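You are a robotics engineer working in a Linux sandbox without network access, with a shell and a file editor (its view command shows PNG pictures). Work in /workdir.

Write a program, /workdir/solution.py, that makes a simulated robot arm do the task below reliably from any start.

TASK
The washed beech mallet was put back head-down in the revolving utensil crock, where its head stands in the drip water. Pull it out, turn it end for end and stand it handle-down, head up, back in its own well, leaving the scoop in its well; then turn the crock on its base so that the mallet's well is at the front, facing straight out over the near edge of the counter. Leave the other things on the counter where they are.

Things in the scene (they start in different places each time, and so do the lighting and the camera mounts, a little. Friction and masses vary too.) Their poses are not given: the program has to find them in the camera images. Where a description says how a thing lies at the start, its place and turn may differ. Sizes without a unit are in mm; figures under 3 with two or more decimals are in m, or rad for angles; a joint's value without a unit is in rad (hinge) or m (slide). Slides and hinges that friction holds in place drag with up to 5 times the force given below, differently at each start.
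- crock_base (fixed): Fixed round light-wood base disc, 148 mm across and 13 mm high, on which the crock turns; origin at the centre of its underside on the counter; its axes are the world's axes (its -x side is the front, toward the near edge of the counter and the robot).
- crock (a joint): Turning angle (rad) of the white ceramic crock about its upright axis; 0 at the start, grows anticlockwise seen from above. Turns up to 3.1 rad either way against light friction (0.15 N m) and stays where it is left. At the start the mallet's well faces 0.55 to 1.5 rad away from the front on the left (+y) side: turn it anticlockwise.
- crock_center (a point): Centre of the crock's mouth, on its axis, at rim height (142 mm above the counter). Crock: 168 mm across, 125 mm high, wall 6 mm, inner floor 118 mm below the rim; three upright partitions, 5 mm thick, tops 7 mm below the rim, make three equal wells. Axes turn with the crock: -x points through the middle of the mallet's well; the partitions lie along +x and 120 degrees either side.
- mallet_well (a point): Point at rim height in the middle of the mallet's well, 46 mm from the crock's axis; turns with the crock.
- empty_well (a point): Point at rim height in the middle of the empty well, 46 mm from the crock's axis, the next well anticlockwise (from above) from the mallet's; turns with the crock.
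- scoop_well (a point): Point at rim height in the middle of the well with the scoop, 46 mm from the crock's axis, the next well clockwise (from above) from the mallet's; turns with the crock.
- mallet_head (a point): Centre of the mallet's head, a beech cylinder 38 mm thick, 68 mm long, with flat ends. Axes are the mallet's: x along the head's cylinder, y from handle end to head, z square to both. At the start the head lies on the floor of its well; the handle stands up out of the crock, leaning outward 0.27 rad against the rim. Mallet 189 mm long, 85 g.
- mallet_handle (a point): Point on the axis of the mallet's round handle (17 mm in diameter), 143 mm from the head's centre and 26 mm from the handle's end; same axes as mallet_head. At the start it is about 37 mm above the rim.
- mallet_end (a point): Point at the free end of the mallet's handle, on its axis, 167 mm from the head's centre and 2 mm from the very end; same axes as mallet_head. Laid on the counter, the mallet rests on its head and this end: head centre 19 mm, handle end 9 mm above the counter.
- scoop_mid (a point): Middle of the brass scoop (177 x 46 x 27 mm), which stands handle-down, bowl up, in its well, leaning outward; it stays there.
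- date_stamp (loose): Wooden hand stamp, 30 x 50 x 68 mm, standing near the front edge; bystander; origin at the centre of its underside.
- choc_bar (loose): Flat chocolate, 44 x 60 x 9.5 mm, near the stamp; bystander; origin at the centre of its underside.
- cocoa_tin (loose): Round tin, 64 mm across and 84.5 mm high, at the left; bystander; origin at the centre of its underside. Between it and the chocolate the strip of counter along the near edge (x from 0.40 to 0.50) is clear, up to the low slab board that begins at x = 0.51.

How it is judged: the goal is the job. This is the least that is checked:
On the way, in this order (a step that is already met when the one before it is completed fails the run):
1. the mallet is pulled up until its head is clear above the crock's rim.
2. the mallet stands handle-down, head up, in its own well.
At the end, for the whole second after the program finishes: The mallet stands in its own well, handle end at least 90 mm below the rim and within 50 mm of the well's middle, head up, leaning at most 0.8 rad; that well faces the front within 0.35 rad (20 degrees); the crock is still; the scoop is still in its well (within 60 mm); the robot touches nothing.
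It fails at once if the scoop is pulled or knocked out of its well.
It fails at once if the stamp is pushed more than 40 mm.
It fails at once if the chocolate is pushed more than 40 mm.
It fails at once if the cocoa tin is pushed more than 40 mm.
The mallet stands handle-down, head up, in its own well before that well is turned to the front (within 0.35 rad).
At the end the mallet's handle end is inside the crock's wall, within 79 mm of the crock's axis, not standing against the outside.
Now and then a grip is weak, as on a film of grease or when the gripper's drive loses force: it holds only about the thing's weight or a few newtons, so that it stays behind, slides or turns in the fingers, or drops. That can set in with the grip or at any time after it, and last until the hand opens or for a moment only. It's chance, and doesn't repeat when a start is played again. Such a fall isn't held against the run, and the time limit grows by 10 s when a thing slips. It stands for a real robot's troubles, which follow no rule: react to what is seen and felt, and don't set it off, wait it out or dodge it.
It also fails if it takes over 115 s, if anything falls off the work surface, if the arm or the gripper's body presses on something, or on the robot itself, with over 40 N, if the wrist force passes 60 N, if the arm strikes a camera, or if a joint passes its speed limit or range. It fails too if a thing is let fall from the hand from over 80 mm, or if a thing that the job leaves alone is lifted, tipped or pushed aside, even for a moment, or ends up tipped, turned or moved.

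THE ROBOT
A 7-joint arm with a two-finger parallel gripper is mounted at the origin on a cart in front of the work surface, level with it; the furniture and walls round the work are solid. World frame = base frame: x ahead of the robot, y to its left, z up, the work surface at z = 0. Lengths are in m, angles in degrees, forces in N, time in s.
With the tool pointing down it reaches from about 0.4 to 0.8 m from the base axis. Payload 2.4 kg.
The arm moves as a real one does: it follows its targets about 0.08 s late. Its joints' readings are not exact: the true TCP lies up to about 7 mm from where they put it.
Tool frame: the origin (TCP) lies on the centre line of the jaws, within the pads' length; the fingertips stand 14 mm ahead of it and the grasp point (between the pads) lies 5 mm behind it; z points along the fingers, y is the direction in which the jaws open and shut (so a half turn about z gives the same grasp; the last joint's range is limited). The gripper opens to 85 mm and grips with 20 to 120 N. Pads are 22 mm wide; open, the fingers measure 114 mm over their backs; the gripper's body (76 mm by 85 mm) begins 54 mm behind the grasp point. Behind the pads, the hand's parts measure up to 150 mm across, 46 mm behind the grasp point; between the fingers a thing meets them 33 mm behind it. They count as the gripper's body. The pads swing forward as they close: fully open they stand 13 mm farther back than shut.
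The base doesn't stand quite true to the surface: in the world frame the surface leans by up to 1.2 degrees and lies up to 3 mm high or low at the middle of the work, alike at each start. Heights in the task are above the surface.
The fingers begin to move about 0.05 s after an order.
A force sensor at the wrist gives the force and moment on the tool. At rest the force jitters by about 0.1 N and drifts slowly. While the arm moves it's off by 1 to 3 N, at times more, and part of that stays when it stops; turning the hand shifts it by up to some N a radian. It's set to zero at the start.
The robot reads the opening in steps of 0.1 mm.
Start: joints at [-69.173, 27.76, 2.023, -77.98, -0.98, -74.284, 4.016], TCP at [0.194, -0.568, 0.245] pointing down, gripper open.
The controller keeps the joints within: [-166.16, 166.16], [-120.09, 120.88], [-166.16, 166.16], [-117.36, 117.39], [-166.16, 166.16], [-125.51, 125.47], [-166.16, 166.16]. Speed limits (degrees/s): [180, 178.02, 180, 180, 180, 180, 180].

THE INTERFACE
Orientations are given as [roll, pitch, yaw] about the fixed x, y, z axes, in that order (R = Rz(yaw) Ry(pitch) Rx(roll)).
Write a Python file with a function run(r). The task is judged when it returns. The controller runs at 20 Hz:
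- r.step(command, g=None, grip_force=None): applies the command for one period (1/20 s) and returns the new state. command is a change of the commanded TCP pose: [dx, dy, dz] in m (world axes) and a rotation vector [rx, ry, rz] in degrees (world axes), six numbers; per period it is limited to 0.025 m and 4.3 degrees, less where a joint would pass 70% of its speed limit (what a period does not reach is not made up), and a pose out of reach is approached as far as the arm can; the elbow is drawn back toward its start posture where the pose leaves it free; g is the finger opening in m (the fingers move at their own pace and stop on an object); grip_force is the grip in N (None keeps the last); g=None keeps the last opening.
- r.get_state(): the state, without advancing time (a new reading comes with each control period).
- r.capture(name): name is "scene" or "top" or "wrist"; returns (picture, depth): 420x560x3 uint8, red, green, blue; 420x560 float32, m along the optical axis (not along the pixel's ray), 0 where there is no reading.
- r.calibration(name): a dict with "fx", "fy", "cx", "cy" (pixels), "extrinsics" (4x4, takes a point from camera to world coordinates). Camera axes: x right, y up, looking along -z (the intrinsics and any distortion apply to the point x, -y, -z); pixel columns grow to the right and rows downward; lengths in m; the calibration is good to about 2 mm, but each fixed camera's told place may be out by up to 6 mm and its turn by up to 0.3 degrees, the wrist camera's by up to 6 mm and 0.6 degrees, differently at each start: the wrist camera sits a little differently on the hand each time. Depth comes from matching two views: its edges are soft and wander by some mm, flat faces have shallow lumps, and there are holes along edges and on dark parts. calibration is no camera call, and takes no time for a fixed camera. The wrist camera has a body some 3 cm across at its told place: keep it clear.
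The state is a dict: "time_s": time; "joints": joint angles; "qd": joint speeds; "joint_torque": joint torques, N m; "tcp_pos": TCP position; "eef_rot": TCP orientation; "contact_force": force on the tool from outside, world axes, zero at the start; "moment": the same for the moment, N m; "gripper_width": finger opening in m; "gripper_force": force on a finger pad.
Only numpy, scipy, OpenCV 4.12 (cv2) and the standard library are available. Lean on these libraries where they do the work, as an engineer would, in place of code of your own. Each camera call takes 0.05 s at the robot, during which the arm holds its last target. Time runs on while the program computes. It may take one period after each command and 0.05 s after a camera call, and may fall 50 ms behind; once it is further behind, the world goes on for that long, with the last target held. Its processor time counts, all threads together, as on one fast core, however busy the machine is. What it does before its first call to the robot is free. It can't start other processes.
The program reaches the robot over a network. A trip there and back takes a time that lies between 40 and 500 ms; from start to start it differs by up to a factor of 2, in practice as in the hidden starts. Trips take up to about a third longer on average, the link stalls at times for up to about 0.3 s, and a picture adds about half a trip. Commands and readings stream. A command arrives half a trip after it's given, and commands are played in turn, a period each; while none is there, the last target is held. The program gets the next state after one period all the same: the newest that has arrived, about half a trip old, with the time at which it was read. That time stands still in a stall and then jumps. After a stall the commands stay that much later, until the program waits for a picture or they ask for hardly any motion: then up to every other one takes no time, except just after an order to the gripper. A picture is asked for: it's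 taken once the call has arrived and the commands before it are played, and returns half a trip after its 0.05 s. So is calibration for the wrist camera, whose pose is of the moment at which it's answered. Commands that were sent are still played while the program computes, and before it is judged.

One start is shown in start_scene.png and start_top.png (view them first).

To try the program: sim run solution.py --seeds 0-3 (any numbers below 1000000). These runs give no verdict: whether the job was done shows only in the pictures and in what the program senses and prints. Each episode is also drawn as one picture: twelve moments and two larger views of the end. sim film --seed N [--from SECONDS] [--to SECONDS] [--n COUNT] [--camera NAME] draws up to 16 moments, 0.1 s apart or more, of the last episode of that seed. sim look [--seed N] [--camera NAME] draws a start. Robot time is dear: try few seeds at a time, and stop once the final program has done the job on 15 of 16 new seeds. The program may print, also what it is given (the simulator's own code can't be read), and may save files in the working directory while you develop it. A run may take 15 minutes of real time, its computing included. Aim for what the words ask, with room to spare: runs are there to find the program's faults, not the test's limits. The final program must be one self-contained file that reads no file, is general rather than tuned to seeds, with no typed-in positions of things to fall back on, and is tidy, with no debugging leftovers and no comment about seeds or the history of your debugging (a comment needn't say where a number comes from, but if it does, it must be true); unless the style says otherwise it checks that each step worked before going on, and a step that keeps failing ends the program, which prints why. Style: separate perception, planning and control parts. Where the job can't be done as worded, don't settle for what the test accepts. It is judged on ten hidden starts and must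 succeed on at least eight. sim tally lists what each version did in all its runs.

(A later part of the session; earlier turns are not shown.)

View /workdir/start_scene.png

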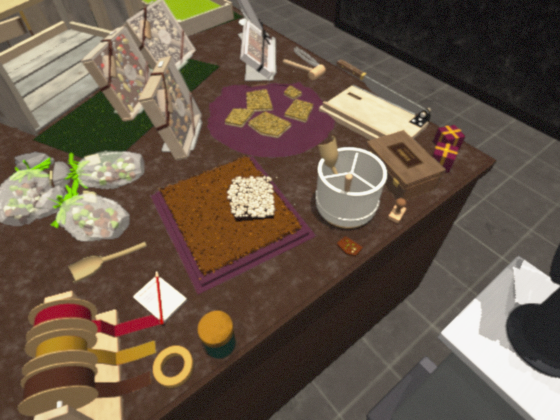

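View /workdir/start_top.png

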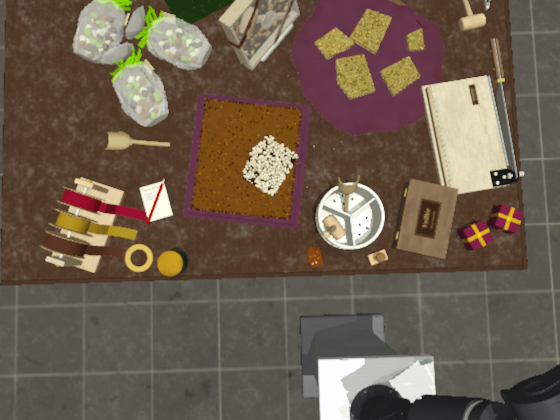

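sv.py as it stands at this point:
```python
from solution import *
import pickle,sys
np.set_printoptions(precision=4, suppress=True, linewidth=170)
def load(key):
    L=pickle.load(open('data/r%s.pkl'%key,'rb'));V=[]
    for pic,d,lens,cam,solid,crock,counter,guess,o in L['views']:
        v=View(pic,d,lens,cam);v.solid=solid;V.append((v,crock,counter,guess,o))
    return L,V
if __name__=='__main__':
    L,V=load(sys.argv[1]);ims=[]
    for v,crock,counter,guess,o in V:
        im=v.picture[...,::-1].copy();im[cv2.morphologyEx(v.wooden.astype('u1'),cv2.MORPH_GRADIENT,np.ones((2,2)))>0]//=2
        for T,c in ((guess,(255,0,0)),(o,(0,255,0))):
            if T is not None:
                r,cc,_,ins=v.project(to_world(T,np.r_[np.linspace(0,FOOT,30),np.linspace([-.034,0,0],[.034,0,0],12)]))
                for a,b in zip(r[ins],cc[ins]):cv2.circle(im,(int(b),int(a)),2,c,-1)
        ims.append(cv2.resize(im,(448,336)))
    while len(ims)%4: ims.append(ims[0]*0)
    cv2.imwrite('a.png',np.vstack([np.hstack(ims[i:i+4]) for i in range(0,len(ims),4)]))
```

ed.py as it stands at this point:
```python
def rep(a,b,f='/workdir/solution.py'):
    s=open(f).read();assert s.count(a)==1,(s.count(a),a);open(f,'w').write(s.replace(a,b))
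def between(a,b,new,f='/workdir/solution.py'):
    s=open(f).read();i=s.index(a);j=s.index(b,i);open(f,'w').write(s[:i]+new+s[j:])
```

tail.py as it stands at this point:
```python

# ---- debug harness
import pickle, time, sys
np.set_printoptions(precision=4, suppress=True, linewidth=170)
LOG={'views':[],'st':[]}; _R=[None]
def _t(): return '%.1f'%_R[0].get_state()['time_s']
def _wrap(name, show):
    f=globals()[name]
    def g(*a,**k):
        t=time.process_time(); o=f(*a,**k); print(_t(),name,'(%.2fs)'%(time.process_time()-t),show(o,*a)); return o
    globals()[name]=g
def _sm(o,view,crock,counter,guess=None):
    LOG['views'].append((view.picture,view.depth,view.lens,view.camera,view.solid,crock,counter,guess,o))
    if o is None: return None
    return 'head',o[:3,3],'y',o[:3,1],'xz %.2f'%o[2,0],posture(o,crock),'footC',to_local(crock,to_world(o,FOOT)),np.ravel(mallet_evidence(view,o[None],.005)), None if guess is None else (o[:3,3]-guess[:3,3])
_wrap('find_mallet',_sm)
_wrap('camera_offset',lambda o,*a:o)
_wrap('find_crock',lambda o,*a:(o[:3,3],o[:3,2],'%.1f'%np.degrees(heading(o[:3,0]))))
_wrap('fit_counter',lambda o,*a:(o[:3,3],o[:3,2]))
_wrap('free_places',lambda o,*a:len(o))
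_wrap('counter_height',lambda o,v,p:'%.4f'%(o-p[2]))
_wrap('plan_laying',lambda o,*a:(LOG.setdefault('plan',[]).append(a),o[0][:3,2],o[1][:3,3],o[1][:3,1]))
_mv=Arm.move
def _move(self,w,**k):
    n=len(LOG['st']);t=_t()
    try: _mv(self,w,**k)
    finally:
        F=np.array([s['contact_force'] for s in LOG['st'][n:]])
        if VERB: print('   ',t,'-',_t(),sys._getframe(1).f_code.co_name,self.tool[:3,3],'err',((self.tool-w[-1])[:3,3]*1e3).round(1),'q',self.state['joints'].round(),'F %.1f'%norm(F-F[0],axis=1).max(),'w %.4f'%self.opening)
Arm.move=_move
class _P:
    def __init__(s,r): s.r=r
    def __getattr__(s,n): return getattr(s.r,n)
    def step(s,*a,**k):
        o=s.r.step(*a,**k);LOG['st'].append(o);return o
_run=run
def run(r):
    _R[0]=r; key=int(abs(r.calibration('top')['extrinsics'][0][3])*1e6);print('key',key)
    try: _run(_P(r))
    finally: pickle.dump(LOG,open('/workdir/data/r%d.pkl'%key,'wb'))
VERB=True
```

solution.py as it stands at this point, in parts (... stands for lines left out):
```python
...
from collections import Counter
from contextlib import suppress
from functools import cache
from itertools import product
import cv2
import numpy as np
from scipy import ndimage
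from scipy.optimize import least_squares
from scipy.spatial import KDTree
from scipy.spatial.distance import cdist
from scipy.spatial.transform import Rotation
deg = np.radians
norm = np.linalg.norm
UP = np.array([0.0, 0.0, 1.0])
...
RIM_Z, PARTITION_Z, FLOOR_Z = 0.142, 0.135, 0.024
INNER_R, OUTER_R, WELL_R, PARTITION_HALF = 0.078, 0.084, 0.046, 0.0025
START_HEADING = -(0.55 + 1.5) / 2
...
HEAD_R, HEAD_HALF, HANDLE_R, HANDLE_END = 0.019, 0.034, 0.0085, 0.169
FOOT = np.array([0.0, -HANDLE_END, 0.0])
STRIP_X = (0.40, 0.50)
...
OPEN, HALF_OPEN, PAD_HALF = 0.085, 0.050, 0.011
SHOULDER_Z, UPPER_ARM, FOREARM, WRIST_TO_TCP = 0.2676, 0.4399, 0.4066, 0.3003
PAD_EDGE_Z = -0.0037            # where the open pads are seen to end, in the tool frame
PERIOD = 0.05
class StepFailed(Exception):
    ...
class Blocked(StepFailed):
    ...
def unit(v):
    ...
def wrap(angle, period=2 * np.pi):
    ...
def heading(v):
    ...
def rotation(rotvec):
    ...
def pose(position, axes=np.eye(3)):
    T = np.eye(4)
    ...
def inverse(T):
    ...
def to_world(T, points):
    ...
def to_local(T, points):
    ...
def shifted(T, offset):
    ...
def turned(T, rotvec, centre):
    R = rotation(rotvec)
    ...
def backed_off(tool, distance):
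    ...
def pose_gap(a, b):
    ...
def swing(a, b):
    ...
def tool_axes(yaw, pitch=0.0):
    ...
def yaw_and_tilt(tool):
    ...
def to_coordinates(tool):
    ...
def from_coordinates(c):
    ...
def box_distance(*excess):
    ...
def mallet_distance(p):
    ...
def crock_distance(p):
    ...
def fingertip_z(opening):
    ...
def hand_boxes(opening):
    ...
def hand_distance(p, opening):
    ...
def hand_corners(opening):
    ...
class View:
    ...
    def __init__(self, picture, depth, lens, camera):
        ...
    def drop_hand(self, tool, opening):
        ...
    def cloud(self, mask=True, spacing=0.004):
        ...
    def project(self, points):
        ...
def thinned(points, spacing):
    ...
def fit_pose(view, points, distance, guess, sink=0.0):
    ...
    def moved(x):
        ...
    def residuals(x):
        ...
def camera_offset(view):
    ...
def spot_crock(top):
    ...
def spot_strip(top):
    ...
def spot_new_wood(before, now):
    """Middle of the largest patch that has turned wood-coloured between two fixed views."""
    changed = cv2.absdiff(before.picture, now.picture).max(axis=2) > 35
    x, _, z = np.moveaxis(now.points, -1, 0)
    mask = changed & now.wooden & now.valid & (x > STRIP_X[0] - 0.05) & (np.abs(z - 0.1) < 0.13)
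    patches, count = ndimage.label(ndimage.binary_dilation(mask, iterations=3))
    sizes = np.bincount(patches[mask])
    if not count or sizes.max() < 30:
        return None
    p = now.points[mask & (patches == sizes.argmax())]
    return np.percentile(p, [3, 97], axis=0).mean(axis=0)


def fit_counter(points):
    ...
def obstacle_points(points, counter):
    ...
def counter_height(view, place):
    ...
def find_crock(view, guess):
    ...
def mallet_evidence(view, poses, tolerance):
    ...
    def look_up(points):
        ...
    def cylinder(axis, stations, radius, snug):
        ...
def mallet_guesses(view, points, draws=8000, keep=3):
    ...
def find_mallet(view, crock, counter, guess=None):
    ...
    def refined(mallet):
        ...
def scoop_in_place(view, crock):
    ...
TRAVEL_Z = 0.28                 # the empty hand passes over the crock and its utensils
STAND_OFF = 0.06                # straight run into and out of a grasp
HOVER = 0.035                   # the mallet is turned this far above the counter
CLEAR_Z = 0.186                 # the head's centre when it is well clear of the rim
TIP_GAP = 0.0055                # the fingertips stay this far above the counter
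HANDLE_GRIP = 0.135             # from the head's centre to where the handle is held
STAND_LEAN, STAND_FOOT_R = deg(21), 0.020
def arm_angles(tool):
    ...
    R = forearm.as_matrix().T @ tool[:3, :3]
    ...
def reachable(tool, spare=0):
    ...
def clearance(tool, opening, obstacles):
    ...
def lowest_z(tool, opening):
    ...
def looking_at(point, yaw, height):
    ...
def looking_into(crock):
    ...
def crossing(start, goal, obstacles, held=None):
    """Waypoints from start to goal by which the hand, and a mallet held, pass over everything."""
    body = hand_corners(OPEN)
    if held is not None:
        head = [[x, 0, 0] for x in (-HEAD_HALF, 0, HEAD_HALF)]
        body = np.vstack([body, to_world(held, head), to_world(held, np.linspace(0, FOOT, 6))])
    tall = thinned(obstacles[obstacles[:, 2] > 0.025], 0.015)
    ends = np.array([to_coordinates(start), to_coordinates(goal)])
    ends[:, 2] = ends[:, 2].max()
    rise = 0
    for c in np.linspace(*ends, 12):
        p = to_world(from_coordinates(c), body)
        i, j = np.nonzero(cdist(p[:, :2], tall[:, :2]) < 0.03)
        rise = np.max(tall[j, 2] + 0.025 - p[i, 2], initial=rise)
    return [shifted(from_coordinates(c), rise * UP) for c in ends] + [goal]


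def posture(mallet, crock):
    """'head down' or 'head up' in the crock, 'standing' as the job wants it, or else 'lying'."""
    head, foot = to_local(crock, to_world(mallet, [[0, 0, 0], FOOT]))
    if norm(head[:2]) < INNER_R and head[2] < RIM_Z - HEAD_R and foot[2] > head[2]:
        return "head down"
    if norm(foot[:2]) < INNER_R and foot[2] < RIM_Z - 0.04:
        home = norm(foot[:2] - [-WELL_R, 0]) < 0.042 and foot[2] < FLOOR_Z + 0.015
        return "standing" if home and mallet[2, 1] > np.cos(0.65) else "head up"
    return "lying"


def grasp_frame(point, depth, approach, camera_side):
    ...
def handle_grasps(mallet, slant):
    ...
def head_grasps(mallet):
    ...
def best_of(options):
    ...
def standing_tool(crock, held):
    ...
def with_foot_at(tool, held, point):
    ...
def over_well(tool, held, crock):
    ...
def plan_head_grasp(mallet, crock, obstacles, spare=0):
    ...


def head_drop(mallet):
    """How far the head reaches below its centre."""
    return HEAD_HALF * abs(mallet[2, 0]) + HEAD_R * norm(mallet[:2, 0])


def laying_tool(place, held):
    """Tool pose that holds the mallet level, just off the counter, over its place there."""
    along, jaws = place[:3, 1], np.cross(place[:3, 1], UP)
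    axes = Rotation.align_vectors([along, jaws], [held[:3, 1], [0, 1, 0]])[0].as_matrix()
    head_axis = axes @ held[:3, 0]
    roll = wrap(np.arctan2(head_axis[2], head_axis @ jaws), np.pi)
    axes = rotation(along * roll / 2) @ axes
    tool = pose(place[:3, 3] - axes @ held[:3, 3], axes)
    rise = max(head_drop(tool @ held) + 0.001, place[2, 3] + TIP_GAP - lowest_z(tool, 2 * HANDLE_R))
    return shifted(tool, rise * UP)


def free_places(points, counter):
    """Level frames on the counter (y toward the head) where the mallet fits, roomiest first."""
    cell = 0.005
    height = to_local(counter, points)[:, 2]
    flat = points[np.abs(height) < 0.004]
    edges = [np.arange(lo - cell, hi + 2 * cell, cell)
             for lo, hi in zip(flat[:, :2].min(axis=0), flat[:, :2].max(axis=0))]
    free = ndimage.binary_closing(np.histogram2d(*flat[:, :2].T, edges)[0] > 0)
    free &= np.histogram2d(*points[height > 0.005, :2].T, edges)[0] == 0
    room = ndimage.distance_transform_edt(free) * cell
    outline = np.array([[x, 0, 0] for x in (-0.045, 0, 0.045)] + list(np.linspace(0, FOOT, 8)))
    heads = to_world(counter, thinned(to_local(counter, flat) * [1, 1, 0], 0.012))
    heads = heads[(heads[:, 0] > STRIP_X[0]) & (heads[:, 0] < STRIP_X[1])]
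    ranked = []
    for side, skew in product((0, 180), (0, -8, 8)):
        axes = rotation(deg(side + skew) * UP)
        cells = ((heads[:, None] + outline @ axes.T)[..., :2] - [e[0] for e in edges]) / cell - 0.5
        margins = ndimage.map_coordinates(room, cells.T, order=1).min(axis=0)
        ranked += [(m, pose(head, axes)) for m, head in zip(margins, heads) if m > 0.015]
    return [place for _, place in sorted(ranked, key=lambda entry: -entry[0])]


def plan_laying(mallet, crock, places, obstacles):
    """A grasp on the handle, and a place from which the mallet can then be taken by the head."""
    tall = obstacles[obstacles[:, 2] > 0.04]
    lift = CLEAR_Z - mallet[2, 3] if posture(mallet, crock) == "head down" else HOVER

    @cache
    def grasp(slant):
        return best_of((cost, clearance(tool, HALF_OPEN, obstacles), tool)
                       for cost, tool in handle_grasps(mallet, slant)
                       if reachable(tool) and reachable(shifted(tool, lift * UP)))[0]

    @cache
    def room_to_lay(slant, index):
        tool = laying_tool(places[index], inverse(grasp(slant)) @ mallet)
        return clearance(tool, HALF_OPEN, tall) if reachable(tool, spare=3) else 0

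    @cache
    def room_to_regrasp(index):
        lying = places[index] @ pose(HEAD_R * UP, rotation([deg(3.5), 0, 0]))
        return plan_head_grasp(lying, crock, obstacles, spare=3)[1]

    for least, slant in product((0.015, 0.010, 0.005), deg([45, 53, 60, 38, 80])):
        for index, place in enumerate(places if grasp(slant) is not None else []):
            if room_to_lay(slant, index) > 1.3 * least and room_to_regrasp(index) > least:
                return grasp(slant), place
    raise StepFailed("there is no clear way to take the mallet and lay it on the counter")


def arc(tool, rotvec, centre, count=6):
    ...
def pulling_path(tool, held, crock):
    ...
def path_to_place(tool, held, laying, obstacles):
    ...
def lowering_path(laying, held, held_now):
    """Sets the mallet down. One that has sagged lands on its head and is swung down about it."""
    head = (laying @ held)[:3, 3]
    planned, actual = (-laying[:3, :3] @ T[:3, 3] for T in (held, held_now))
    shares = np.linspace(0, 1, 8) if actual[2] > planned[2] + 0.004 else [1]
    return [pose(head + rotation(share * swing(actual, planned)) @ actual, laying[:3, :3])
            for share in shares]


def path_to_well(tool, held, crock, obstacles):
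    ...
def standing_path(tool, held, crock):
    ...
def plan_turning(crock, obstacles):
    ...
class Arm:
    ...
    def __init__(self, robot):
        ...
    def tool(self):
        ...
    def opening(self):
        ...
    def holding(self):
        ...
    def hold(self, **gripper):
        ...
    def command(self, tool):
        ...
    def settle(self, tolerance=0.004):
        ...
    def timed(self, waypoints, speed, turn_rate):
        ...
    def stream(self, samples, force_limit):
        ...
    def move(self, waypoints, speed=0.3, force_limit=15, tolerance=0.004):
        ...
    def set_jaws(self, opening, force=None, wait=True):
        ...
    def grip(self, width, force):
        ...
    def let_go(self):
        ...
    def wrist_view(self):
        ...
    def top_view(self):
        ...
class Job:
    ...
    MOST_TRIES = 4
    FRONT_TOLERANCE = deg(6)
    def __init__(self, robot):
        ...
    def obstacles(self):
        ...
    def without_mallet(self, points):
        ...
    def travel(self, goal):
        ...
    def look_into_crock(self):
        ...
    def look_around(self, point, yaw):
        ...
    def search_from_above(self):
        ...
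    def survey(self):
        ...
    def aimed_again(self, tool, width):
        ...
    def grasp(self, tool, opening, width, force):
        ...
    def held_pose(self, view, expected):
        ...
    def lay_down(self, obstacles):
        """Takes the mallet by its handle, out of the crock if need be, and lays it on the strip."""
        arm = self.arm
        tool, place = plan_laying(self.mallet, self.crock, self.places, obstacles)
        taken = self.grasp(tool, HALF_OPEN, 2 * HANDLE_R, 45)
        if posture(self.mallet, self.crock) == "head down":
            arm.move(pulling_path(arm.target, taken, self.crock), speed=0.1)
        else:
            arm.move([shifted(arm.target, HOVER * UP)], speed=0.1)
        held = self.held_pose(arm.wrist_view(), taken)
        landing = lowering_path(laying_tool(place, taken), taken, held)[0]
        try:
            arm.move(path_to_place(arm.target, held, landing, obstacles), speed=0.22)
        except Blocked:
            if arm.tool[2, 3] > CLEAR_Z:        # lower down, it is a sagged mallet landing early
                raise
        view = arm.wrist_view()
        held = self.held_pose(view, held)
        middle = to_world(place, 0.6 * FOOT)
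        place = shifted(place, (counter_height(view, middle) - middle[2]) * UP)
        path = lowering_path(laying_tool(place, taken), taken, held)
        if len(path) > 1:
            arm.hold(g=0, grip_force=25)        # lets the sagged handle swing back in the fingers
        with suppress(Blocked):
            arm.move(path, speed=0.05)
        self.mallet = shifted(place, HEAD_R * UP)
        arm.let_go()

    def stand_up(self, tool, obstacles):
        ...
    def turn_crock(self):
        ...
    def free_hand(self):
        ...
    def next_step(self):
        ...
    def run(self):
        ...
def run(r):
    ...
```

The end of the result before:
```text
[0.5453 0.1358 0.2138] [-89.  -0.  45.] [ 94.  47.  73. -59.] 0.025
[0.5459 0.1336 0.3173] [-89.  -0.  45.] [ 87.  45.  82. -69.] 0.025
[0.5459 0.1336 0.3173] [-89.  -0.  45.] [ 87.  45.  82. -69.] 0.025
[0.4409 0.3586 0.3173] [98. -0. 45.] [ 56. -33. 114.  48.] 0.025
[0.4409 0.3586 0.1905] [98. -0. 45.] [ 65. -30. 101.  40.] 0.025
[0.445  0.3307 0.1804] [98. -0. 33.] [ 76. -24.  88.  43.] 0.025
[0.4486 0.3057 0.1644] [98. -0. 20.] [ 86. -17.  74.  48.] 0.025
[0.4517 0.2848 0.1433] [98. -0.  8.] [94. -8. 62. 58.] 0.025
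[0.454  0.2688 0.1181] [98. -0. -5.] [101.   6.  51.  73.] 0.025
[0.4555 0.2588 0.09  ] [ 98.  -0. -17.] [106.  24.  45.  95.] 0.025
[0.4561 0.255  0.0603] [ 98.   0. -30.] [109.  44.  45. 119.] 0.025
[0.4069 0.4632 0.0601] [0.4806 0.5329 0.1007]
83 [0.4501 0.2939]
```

```bash
cd /workdir; grep -e free_pl -e fit_c o.txt; python3 - <<'E'
from sv import *
L,V=load(471462);m,ck,places,o=L['plan'][0];tall=o[o[:,2]>.04]
tools=[min(handle_grasps(m,deg(s)),key=lambda a:a[0])[1] for s in (45,53,60)]
for p in sorted(places,key=lambda p:(round(p[1,1]),round(p[0,1],2),p[1,3])):
    if p[1,1]>0: continue
    ly=shifted(p,HEAD_R*UP)@pose([0,0,0],rotation([deg(3.5),0,0]))
    print(p[:2,3].round(3),p[:2,1].round(2),[int(1e3*clearance(laying_tool(p,inverse(t)@m),.05,tall)) for t in tools],[(int(np.degrees(arm_angles(g)[0])),int(1e3*clearance(g,OPEN,o))) for c,g in head_grasps(ly)])
print([int(1e3*clearance(standing_tool(ck,inverse(g)@ly),OPEN,o)) for c,g in head_grasps(ly)])
im=np.zeros((700,1400,3),'u1')
for q in o[np.argsort(o[:,2])]: cv2.circle(im,(int((.6-q[1])*2000),int((.72-q[0])*2000)),3,cv2.applyColorMap(np.array([[min(255,max(0,30+q[2]*1100))]],'u1'),cv2.COLORMAP_TURBO)[0,0].tolist(),-1)
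for p in places: cv2.circle(im,(int((.6-p[1,3])*2000),int((.72-p[0,3])*2000)),4,(255,255,255),1)
cv2.imwrite('a.png',im)
E
```

View /workdir/a.png

```text
    4.7 fit_counter (0.01s) (array([-0.    , -0.    , -0.0037]), array([ 0.0066, -0.0223,  0.9997]))
    4.7 free_places (0.02s) 354
    4.5 fit_counter (0.01s) (array([-0.    , -0.    , -0.0021]), array([ 0.0061, -0.021 ,  0.9998]))
    4.5 free_places (0.01s) 237
    4.7 fit_counter (0.01s) (array([-0.    , -0.    , -0.0033]), array([ 0.0073, -0.0226,  0.9997]))
    4.7 free_places (0.02s) 292
    4.8 fit_counter (0.01s) (array([0.    , 0.    , 0.0002]), array([ 0.0107, -0.0176,  0.9998]))
    4.8 free_places (0.01s) 83
    5.3 fit_counter (0.01s) (array([0.    , 0.    , 0.0023]), array([ 0.0061, -0.0126,  0.9999]))
    5.3 free_places (0.01s) 296
    5.1 fit_counter (0.01s) (array([-0.    , -0.    , -0.0062]), array([-0.0033, -0.0171,  0.9998]))
    5.1 free_places (0.01s) 372
[0.438 0.234] [-0.14 -0.99] [-21, -9, 3] [(120, 6), (118, 13), (117, 19), (114, 20), (121, -3)]
[0.438 0.246] [-0.14 -0.99] [-29, -17, -6] [(119, 16), (118, 22), (116, 22), (113, 23), (121, 5)]
[0.45  0.246] [-0.14 -0.99] [-25, -14, -6] [(117, 11), (116, 11), (114, 11), (112, 12), (119, 3)]
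[0.438 0.258] [-0.14 -0.99] [-36, -24, -15] [(119, 25), (117, 25), (115, 25), (113, 25), (120, 14)]
[0.45  0.258] [-0.14 -0.99] [-31, -24, -13] [(117, 15), (115, 15), (114, 15), (111, 16), (118, 10)]
[0.45 0.27] [-0.14 -0.99] [-36, -26, -20] [(116, 16), (115, 16), (113, 16), (110, 16), (118, 15)]
[0.438 0.27 ] [-0.14 -0.99] [-39, -31, -23] [(118, 25), (117, 25), (115, 25), (112, 25), (120, 17)]
[0.45  0.282] [-0.14 -0.99] [-37, -35, -27] [(116, 15), (114, 16), (112, 16), (109, 17), (118, 15)]
[0.438 0.282] [-0.14 -0.99] [-37, -35, -29] [(118, 25), (116, 25), (114, 25), (111, 25), (119, 18)]
[0.45  0.294] [-0.14 -0.99] [-39, -34, -29] [(115, 15), (114, 15), (112, 15), (108, 16), (117, 14)]
[0.438 0.234] [-0. -1.] [-25, -8, 5] [(116, 5), (115, 13), (114, 19), (113, 20), (117, -5)]
[0.45  0.234] [-0. -1.] [-25, -8, 5] [(114, 0), (114, 8), (113, 9), (111, 9), (115, -11)]
[0.438 0.246] [-0. -1.] [-33, -17, -4] [(116, 11), (115, 23), (114, 23), (112, 24), (117, 0)]
[0.45  0.246] [-0. -1.] [-31, -17, -4] [(114, 6), (113, 12), (112, 12), (110, 13), (115, -6)]
[0.438 0.258] [-0. -1.] [-39, -27, -14] [(115, 20), (114, 25), (113, 25), (111, 25), (116, 5)]
[0.45  0.258] [-0. -1.] [-38, -27, -14] [(114, 14), (113, 15), (111, 15), (109, 15), (114, -2)]
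[0.45 0.27] [-0. -1.] [-38, -32, -24] [(113, 14), (112, 15), (111, 15), (109, 15), (114, 3)]
[0.438 0.27 ] [-0. -1.] [-39, -36, -24] [(115, 22), (114, 25), (113, 25), (110, 25), (116, 9)]
[0.438 0.234] [ 0.14 -0.99] [-19, -10, 4] [(113, 1), (112, 11), (112, 18), (111, 20), (113, -11)]
[0.45  0.234] [ 0.14 -0.99] [-23, -8, 5] [(111, -4), (111, 5), (110, 10), (109, 10), (111, -18)]
[0.438 0.246] [ 0.14 -0.99] [-26, -16, -5] [(112, 7), (112, 20), (111, 25), (110, 25), (112, -7)]
[0.45  0.246] [ 0.14 -0.99] [-30, -18, -4] [(110, 1), (110, 14), (110, 14), (108, 14), (111, -12)]
[0.438 0.258] [ 0.14 -0.99] [-32, -22, -15] [(112, 16), (112, 22), (111, 25), (109, 25), (112, -1)]
[0.45  0.258] [ 0.14 -0.99] [-35, -27, -14] [(110, 11), (110, 12), (109, 14), (108, 15), (110, -6)]
[0.45 0.27] [ 0.14 -0.99] [-39, -33, -24] [(110, 10), (109, 12), (108, 13), (107, 15), (110, -1)]
[0.438 0.27 ] [ 0.14 -0.99] [-35, -29, -23] [(111, 21), (111, 22), (110, 24), (109, 25), (112, 4)]
[0.45  0.282] [ 0.14 -0.99] [-39, -35, -29] [(109, 10), (108, 11), (108, 13), (106, 14), (110, 6)]
[0.438 0.282] [ 0.14 -0.99] [-38, -32, -27] [(111, 20), (110, 22), (109, 23), (108, 23), (111, 11)]
[25, 25, 25, 25, 25]
```

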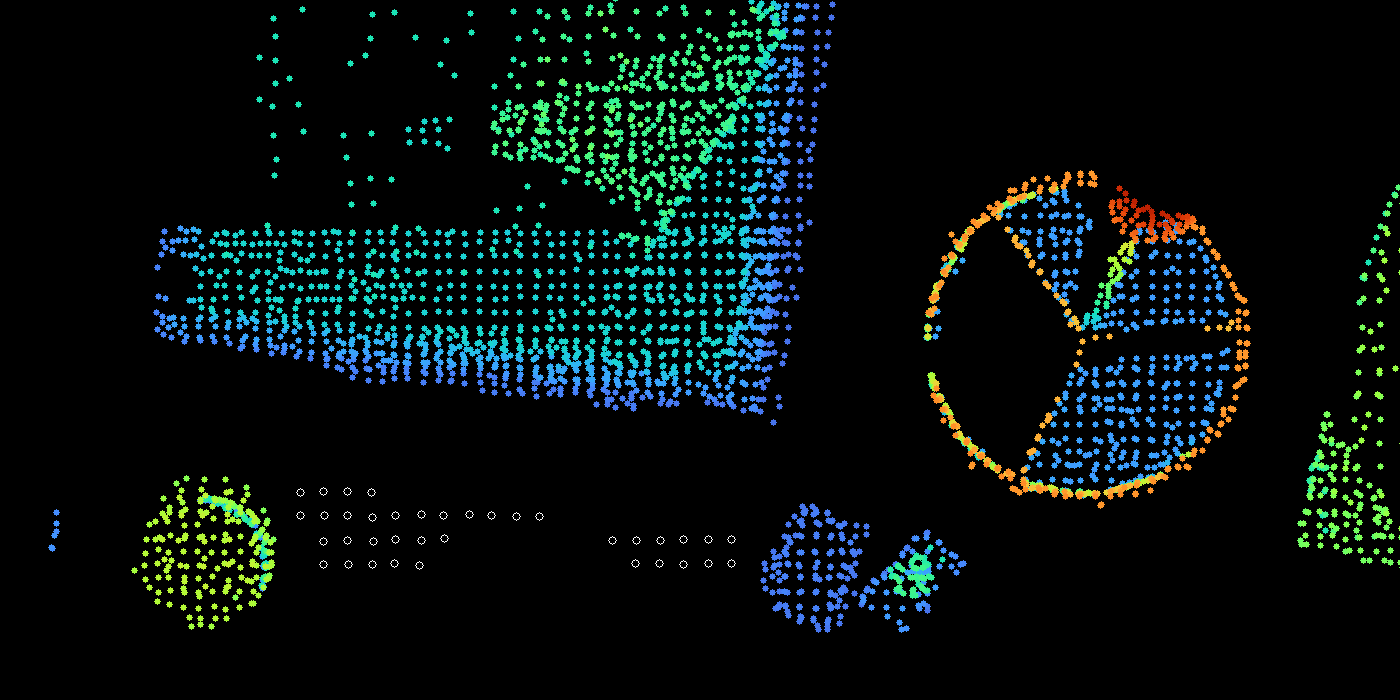

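```bash
cd /workdir; python3 - <<'E'
from ed import *
rep('''    outline = np.array([[x, 0, 0] for x in (-0.045, 0, 0.045)] + list(np.linspace(0, FOOT, 8)))''',
'''    outline = np.vstack([[[x, 0, 0] for x in (-0.045, 0.045)], np.linspace(0, FOOT, 8),
                         [[x, HEAD_R, 0] for x in (-HEAD_HALF, 0, HEAD_HALF)]])''')
rep('if m > 0.015]','if m > 0.010]')
rep('''    """A grasp on the handle, and a place from which the mallet can then be taken by the head."""
''','''    """A grasp on the handle, a place from which the head can then be taken, and a pivot angle.

    Where the hand has no room to lean over, the handle pivots in the fingers as it is laid down.
    """
''')
rep('''    def room_to_lay(slant, index):
        tool = laying_tool(places[index], inverse(grasp(slant)) @ mallet)''','''    def room_to_lay(slant, pivot, index):
        tool = laying_tool(places[index], pivoted(inverse(grasp(slant)) @ mallet, pivot))''')
between('    for least, slant in product','    raise StepFailed("there is no clear way','''    ways = deg([(45, 0), (53, 0), (45, 20), (45, 35), (38, 27), (38, 42), (60, 0), (80, 0)])
    for least, (slant, pivot) in product((0.015, 0.009, 0.004), ways):
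        for index, place in enumerate(places if grasp(slant) is not None else []):
            if room_to_lay(slant, pivot, index) > 1.3 * least and room_to_regrasp(index) > least:
                return grasp(slant), place, pivot
''')
rep('def laying_tool','''def pivoted(held, angle):
    """The mallet in the tool frame after its head has swung toward the camera's side."""
    return turned(held, [0, angle, 0], to_world(held, [0, -HANDLE_GRIP, 0]))


def laying_tool''')
rep('tool, place = plan_laying','tool, place, pivot = plan_laying')
rep('''        landing = lowering_path(laying_tool(place, taken), taken, held)[0]''','''        laid = pivoted(taken, pivot)
        landing = lowering_path(laying_tool(place, laid), laid, held)[0]''')
rep('lowering_path(laying_tool(place, taken), taken, held)','lowering_path(laying_tool(place, laid), laid, held)')
rep('# lets the sagged handle swing back in the fingers','# lets the handle pivot in the fingers')
rep('One that has sagged lands on its head and is swung down about it.','One that slopes lands on its head and is swung down about it.')
between('''    rise = 0
    for c in np.linspace''','def posture','''    path, rise = [from_coordinates(c) for c in ends], 0
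    for c in np.linspace(*ends, 12)[1:-1]:
        eased = [from_coordinates(np.r_[c[:4], share * c[4:]]) for share in (1, 0.85, 0.7, 0.5, 0.3)]
        path.insert(-1, next(filter(reachable, eased), eased[0]))
    for tool in path:
        p = to_world(tool, body)
        i, j = np.nonzero(cdist(p[:, :2], tall[:, :2]) < 0.03)
        rise = np.max(tall[j, 2] + 0.025 - p[i, 2], initial=rise)
    return [shifted(tool, rise * UP) for tool in path] + [goal]


''')
rep('''    changed = cv2.absdiff(before.picture, now.picture).max(axis=2) > 35''','''    brighter = cv2.subtract(now.picture, before.picture).min(axis=2) > 25''')
rep('mask = changed &','mask = brighter &')
rep('''landing, obstacles), speed=0.22)''','''landing, obstacles), speed=0.14)''')
rep('o[1][:3,1]))','o[1][:3,1],np.degrees(o[2])))','tail.py')
E
mk(){ cat solution.py tail.py > dbg.py; sed "s/%s/$1/" inj.py >> dbg.py; }
mk "{470134:'up2'}"; echo VERB=True >> dbg.py; sim run dbg.py --seeds 7,1 > o.txt; cut -c1-220 o.txt | grep -v -e free_pl -e fit_c | sed 's/array//g'
```

```text
seed 7: ran (57.11 s, 0.79 s of it while the program computed)
  peaks (forces smoothed over 0.04 s; joint_speed as a share of its limit): {'wrist_N': 5.79, 'joint_speed': 0.51}
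  printed:
    key 471462
    0.5 camera_offset (0.01s) [ 0.0001 -0.0017 -0.0015]
        0.8 - 4.3 travel [0.4829 0.2984 0.3403] err [-0.1 -1.6  0.3] q [ 11.  17.  33. -80.  -9. -85.  44.] F 3.7 w 0.0854
        4.8 - 6.4 travel [0.5372 0.0841 0.2898] err [-0.1 -0.1 -0.2] q [  8.  19.   5. -85.  -2. -77.  73.] F 2.4 w 0.0850
    6.8 find_crock (0.12s) (([ 0.55  ,  0.06  , -0.0024]), ([ 0.0062, -0.0213,  0.9998]), '-83.6')
    6.9 find_mallet (0.35s) ('head', ([0.5434, 0.1021, 0.041 ]), 'y', ([ 0.0008, -0.2513, -0.9679]), 'xz 0.00', 'head down', 'footC', ([-0.0892,  0.002 ,  0.2051]), ([1., 1.]), None)
    7.1 plan_laying (0.83s) (None, ([-0.0152,  0.5065, -0.8621]), ([0.45  , 0.3891, 0.0022]), ([0., 1., 0.]), np.float64(20.0))
        7.2 - 8.7 travel [0.5452 0.1048 0.2266] err [0.9 0.7 0.7] q [ -5.  24.   4. -89.  30. -71.  76.] F 3.0 w 0.0500
        8.7 - 10.1 grasp [0.5431 0.135  0.174 ] err [-0.3  0.5 -0.2] q [ -4.  27.   7. -93.  31. -64.  76.] F 0.8 w 0.0500
        10.8 - 13.1 lay_down [0.5462 0.1342 0.3182] err [ 0.1 -0.1  0.3] q [ -5.  19.   9. -82.  28. -79.  86.] F 2.9 w 0.0157
    13.4 find_mallet (0.05s) ('head', ([0.5495, 0.1014, 0.1854]), 'y', ([ 0.0253, -0.25  , -0.9679]), 'xz 0.00', 'lying', 'footC', ([-0.0913,  0.0033,  0.3495]), ([1. , 0.9]), ([ 0.0034, -0.0003,
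        13.5 - 18.4 lay_down [0.4525 0.2604 0.1048] err [-0.8 -0.7 -0.7] q [   5.   22.   19. -111.   25.  -41.  -86.] F 2.9 w 0.0157
    18.8 find_mallet (0.06s) ('head', ([0.4502, 0.3889, 0.0566]), 'y', ([-0.0209,  0.9376, -0.347 ]), 'xz 0.07', 'lying', 'footC', ([-0.1826, -0.0771,  0.1135]), ([1. , 0.9]), ([ 0.0004, -0.0004,
    18.8 counter_height (0.03s) -0.0014
        18.9 - 21.1 lay_down [0.4497 0.2522 0.0234] err [-0.2 -0.3 -0.1] q [   8.   31.   13. -112.   32.  -33.  -97.] F 5.6 w 0.0157
        21.6 - 22.6 let_go [0.4504 0.2269 0.0788] err [ 0.5 -0.2  0.9] q [   8.   25.    9. -111.   31.  -41.  -97.] F 1.2 w 0.0500
        22.7 - 26.3 travel [0.5467 0.0971 0.2903] err [0.3 0.9 0.3] q [ 21.  23. -10. -79.   4. -78.  94.] F 2.5 w 0.0850
    26.7 find_crock (0.12s) (([ 0.5509,  0.06  , -0.0027]), ([ 0.0027, -0.0201,  0.9998]), '-84.1')
    26.7 find_mallet (0.07s) ('head', ([0.4478, 0.3892, 0.0219]), 'y', ([0.0045, 0.9965, 0.0835]), 'xz -0.00', 'lying', 'footC', ([-0.1709, -0.0867,  0.0069]), ([0., 1.]), ([-0.0022,  0.0001,  0.
        26.8 - 28.8 travel [0.4472 0.4019 0.0767] err [-0.6 -0.4 -0.7] q [ 50.  44.  -1. -79.  -8. -67. 144.] F 3.5 w 0.0850
    29.2 find_mallet (0.07s) ('head', ([0.449 , 0.3873, 0.0194]), 'y', ([0.0043, 0.9945, 0.1044]), 'xz -0.01', 'lying', 'footC', ([-0.1691, -0.0856,  0.001 ]), ([1. , 0.6]), ([ 0.0012, -0.0019, -
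    29.2 counter_height (0.03s) -0.0012
        29.2 - 30.7 grasp [0.4484 0.3867 0.016 ] err [-0.5  0.  -0.4] q [ 48.  47.  -1. -83.  -8. -59. 143.] F 0.7 w 0.0850
        31.3 - 34.6 stand_up [0.5408 0.1571 0.3238] err [-0.3  1.1  1.6] q [ -9.  25.   4. -82.  49. -88.  70.] F 6.3 w 0.0676
    35.1 find_mallet (0.07s) ('head', ([0.5414, 0.1535, 0.324 ]), 'y', ([-0.0399,  0.336 ,  0.941 ]), 'xz 0.01', 'lying', 'footC', ([-0.0402,  0.0009,  0.1669]), ([1. , 0.4]), ([ 0.0002, -0.0004,
        35.1 - 36.9 stand_up [0.5413 0.1415 0.2045] err [-0.1 -0.1 -0.5] q [-15.  32.  11. -90.  47. -77.  60.] F 1.1 w 0.0676
        36.9 - 38.1 stand_up [0.542  0.1392 0.1839] err [-0.6 -0.  -0.3] q [-17.  34.  13. -91.  45. -75.  59.] F 0.6 w 0.0676
        38.5 - 39.5 let_go [0.5479 0.0902 0.221 ] err [ 0.3 -1.9 -0. ] q [-22.  32.  15. -87.  43. -81.  61.] F 1.3 w 0.0850
        39.6 - 41.3 travel [0.547  0.0943 0.29  ] err [-0.2 -2.  -0. ] q [  7.  19.   9. -83.  -3. -77. 100.] F 2.4 w 0.0850
    41.7 find_crock (0.12s) (([ 0.55  ,  0.0606, -0.0025]), ([ 0.0073, -0.0232,  0.9997]), '-86.3')
    41.8 find_mallet (0.09s) ('head', ([0.542 , 0.1448, 0.1791]), 'y', ([-0.0282,  0.4023,  0.9151]), 'xz -0.02', 'standing', 'footC', ([-0.017 , -0.0023,  0.0266]), ([1. , 0.9]), ([-0.0005,  0.0
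        42.6 - 44.8 travel [0.5322 0.0083 0.2191] err [-0.5  0.  -0.3] q [ -3.  20.   9. -93.  -2. -68.   2.] F 2.9 w 0.0000
        44.8 - 46.5 turn_crock [0.5322 0.0082 0.129 ] err [-0.4 -0.1 -0.4] q [  1.  26.   4. -98.  -0. -56.   1.] F 1.3 w 0.0000
        46.5 - 50.2 turn_crock [0.5984 0.043  0.1296] err [-0.5 -1.1 -0.2] q [ -3.  32.  14. -89.  -7. -61. -78.] F 6.6 w 0.0000
        50.2 - 50.6 turn_crock [0.5985 0.0438 0.1296] err [-0.8 -1.3 -0.2] q [ -1.  32.  12. -88.  -6. -61. -79.] F 1.2 w 0.0000
        50.6 - 51.6 turn_crock [0.5991 0.0361 0.1297] err [0.1 0.1 0.1] q [  0.  33.   9. -87.  -4. -60. -81.] F 5.8 w 0.0000
        51.6 - 53.0 turn_crock [0.5992 0.0363 0.2602] err [0.2 0.3 0.6] q [  1.  27.   7. -77.  -2. -76. -82.] F 2.2 w 0.0000
        53.1 - 55.1 travel [0.512  0.0576 0.2909] err [0.3 0.3 0.9] q [ 17.  18.  -9. -86.   3. -76.   8.] F 2.1 w 0.0850
    55.6 find_crock (0.12s) (([ 0.5494,  0.0607, -0.0026]), ([ 0.0085, -0.0242,  0.9997]), '3.9')
    55.7 find_mallet (0.08s) ('head', ([0.4622, 0.0506, 0.1775]), 'y', ([-0.4166, -0.0275,  0.9087]), 'xz -0.01', 'standing', 'footC', ([-0.0173, -0.0037,  0.0265]), ([1. , 0.9]), ([-0.0003, -0.0
    Done: the mallet stands head up in its well, and the well faces the front.
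seed 1: ran (69.88 s, 0.76 s of it while the program computed)
  peaks (forces smoothed over 0.04 s; joint_speed as a share of its limit): {'wrist_N': 10.53, 'joint_speed': 0.52}
  printed:
    key 470134
    0.6 camera_offset (0.01s) [-0.0019 -0.0042 -0.0015]
        1.1 - 4.2 travel [0.4826 0.2267 0.3405] err [-0.3  1.7  0.5] q [  3.  12.  32. -86.  -7. -83.  35.] F 4.1 w 0.0854
        4.7 - 6.3 travel [0.6371 0.048  0.2891] err [-0.2 -0.2 -0.9] q [  2.  31.  10. -67.  -5. -83.  69.] F 3.5 w 0.0850
    6.8 find_crock (0.13s) (([ 0.6635,  0.0176, -0.0034]), ([ 0.003 , -0.0172,  0.9998]), '-40.4')
    6.9 find_mallet (0.27s) ('head', ([0.6322, 0.0462, 0.039 ]), 'y', ([ 0.2125, -0.1502, -0.9655]), 'xz -0.02', 'head down', 'footC', ([-0.0889, -0.0002,  0.2044]), ([1., 1.]), None)
    6.9 plan_laying (0.03s) (None, ([-0.3813,  0.3225, -0.8664]), ([ 0.462 ,  0.1621, -0.0031]), ([-0., -1.,  0.]), np.float64(0.0))
        7.0 - 8.4 travel [0.6272 0.0457 0.2237] err [-0.3 -0.5 -0.2] q [ -10.   48.   20.  -51.    7. -104.   45.] F 3.0 w 0.0500
        8.4 - 9.8 grasp [0.6044 0.0655 0.172 ] err [-0.3  0.   0. ] q [ -9.  46.  18. -61.   8. -95.  44.] F 0.6 w 0.0500
        10.7 - 12.7 lay_down [0.6017 0.0634 0.3165] err [ 0.2 -0.   0.1] q [  -9.   42.   20.  -48.   10. -112.   49.] F 1.2 w 0.0157
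    13.3 find_mallet (0.05s) ('head', ([0.6296, 0.0442, 0.1848]), 'y', ([ 0.2128, -0.1518, -0.9652]), 'xz -0.02', 'lying', 'footC', ([-0.0917, -0.0015,  0.3502]), ([1. , 0.9]), ([ 0.0005, -0.    
        13.3 - 17.8 lay_down [0.4626 0.2975 0.0557] err [ 0.6 -0.7  0.9] q [ 52.  56.  -3. -74. -25. -87. 149.] F 3.1 w 0.0157
    18.3 find_mallet (0.05s) ('head', ([0.4617, 0.1617, 0.0538]), 'y', ([-0.0037, -1.    ,  0.002 ]), 'xz -0.03', 'lying', 'footC', ([-0.3567,  0.1088,  0.0509]), ([1. , 0.9]), ([-0.0005, -0.0002
    18.3 counter_height (0.02s) 0.0007
        18.3 - 19.6 lay_down [0.4617 0.2982 0.0204] err [-0.2 -0.2 -0.1] q [ 53.  60.  -4. -73. -24. -84. 150.] F 0.6 w 0.0157
        20.2 - 21.3 let_go [0.4619 0.3412 0.0628] err [-0.1  0.4 -0.1] q [ 54.  60.  -4. -65. -23. -92. 149.] F 1.7 w 0.0500
        21.4 - 24.0 travel [0.6339 0.0414 0.291 ] err [-0.1  0.9  1. ] q [  5.  31.   3. -66.  -2. -83.  48.] F 2.8 w 0.0850
    24.5 find_crock (0.10s) (([ 0.6636,  0.0168, -0.004 ]), ([-0.002 , -0.0156,  0.9999]), '-40.3')
    24.6 find_mallet (0.07s) ('head', ([0.4598, 0.1674, 0.0175]), 'y', ([ 0.0268, -0.9987,  0.043 ]), 'xz 0.00', 'lying', 'footC', ([-0.3655,  0.1093,  0.0097]), ([0.8333, 0.6   ]), ([-0.0022,  0
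        24.6 - 27.9 travel [0.4606 0.1368 0.0663] err [-0.   0.   0.8] q [  -7.   29.    8. -110.   39.  -49. -120.] F 3.9 w 0.0850
    28.4 find_mallet (0.07s) ('head', ([0.4619, 0.166 , 0.0171]), 'y', ([-0.0088, -0.9983,  0.0581]), 'xz -0.00', 'lying', 'footC', ([-0.3583,  0.1134,  0.0067]), ([1. , 0.8]), ([ 0.0021, -0.0014
    28.4 counter_height (0.03s) 0.0016
        28.4 - 29.9 grasp [0.4617 0.1676 0.0154] err [-0.2  0.  -0.1] q [  -4.   34.   10. -112.   43.  -40. -120.] F 0.9 w 0.0850
    32.0 INJECT up2
        30.6 - 33.0 stand_up [0.4625 0.1969 0.2486] err [-123.1  119.6  -71. ] q [ 31.  17.  -5. -94.   1. -70. -64.] F 10.9 w 0.0470
    The step 'stand up' failed: the mallet slipped out of the fingers.
        34.0 - 35.0 let_go [0.4624 0.1968 0.309 ] err [0.1 0.  0.5] q [ 30.  14.  -3. -88.   1. -78. -63.] F 1.0 w 0.0850
        35.1 - 37.7 travel [0.6336 0.0402 0.2902] err [-0.   0.4  0.2] q [ 14.  35. -13. -63.   7. -83.  42.] F 2.9 w 0.0850
    38.2 find_crock (0.13s) (([ 0.6639,  0.0179, -0.0039]), ([-0.0031, -0.0128,  0.9999]), '-40.3')
    38.3 find_mallet (0.13s) ('head', ([0.4715, 0.1965, 0.0181]), 'y', ([-0.0382, -0.9976,  0.0573]), 'xz 0.01', 'lying', 'footC', ([-0.3663,  0.1449,  0.0085]), ([0.8333, 0.6   ]), ([0.0096, 0.0
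        38.3 - 41.4 travel [0.4702 0.1661 0.0665] err [-0.7 -0.4 -0.1] q [  -1.   29.    6. -110.   41.  -46. -114.] F 3.0 w 0.0850
    41.9 find_mallet (0.05s) ('head', ([0.4742, 0.1948, 0.0176]), 'y', ([-0.056 , -0.9969,  0.056 ]), 'xz 0.00', 'lying', 'footC', ([-0.3608,  0.1472,  0.0082]), ([0.8333, 0.8   ]), ([ 0.0027, -0
    41.9 counter_height (0.03s) 0.0018
        41.9 - 43.4 grasp [0.4734 0.1964 0.0158] err [-0.9  0.1 -0.5] q [   0.   35.    9. -110.   45.  -38. -116.] F 0.8 w 0.0850
        44.2 - 48.3 stand_up [0.5856 0.0809 0.3201] err [-0.2  1.5  0.7] q [   1.   45.   -2.  -45.   26. -116.   45.] F 4.1 w 0.0675
    48.9 find_mallet (0.08s) ('head', ([0.5864, 0.0792, 0.3215]), 'y', ([-0.2715,  0.2204,  0.9369]), 'xz 0.01', 'lying', 'footC', ([-0.0406, -0.0001,  0.1668]), ([1. , 0.7]), ([ 0.0004,  0.0003,
        48.9 - 50.7 stand_up [0.5993 0.0698 0.2018] err [-0.2 -0.1 -0.5] q [  -5.   48.    9.  -55.   17. -103.   43.] F 1.1 w 0.0675
        50.7 - 52.1 stand_up [0.6007 0.0681 0.1803] err [-0.3  0.1 -1.2] q [  -7.   48.   13.  -57.   14. -100.   43.] F 1.5 w 0.0675
        52.6 - 53.6 let_go [0.6266 0.0453 0.2317] err [ 0.3 -0.3  0.6] q [ -10.   50.   18.  -46.   11. -109.   46.] F 1.7 w 0.0850
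        53.7 - 55.3 travel [0.6337 0.0398 0.2895] err [-0.  -1.5 -0.5] q [  2.  30.   7. -67.  -4. -83.  50.] F 2.0 w 0.0850
    55.8 find_crock (0.12s) (([ 0.6636,  0.0185, -0.0037]), ([-0.0007, -0.018 ,  0.9998]), '-40.6')
    55.8 find_mallet (0.09s) ('head', ([0.5974, 0.074 , 0.1766]), 'y', ([-0.3212,  0.2737,  0.9066]), 'xz -0.00', 'standing', 'footC', ([-0.0154, -0.0003,  0.0269]), ([1. , 0.9]), ([-0.0041,  0.0
        56.7 - 58.8 travel [ 0.6857 -0.0317  0.2177] err [-0.2 -0.2 -0.7] q [-10.  38.  18. -65. -10. -78. -43.] F 2.9 w 0.0000
        58.8 - 60.4 turn_crock [ 0.6855 -0.0315  0.128 ] err [-0.4 -0.  -0.5] q [ -7.  43.  11. -70.  -7. -68. -45.] F 1.2 w 0.0000
        60.4 - 62.6 turn_crock [ 0.7102 -0.0026  0.1291] err [-1.4 -5.2 -0. ] q [ -6.  45.  15. -65. -11. -71. -81.] F 11.1 w -0.0000
        62.6 - 63.6 turn_crock [0.7117 0.0022 0.1291] err [-1.3 -5.5  0. ] q [ -4.  46.  14. -64.  -9. -71. -88.] F 1.4 w -0.0000
        63.6 - 64.5 turn_crock [ 0.7115 -0.0054  0.129 ] err [-0.1  0.   0.1] q [ -3.  46.  10. -64.  -7. -71. -84.] F 10.0 w 0.0000
        64.5 - 65.9 turn_crock [ 0.7117 -0.0059  0.2596] err [ 0.2 -0.4  0.6] q [ -3.  42.  11. -52.  -6. -86. -85.] F 1.7 w 0.0000
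        65.9 - 67.9 travel [0.6247 0.0165 0.2907] err [0.2 0.6 0.7] q [  9.  32.  -7. -66.   4. -82.   2.] F 1.8 w 0.0850
    68.4 find_crock (0.10s) (([ 0.6633,  0.0189, -0.0038]), ([-0.0006, -0.0228,  0.9997]), '2.8')
    68.4 find_mallet (0.07s) ('head', ([0.5745, 0.0116, 0.1756]), 'y', ([-0.4315, -0.0364,  0.9014]), 'xz 0.02', 'standing', 'footC', ([-0.0159,  0.0002,  0.027 ]), ([1. , 0.9]), ([-0.0006, -0.00
    Done: the mallet stands head up in its well, and the well faces the front.
seed 1 drawn, picture: /workdir/pics/film_28_1.png
seed 7 drawn, picture: /workdir/pics/film_28_7.png
2 run
```

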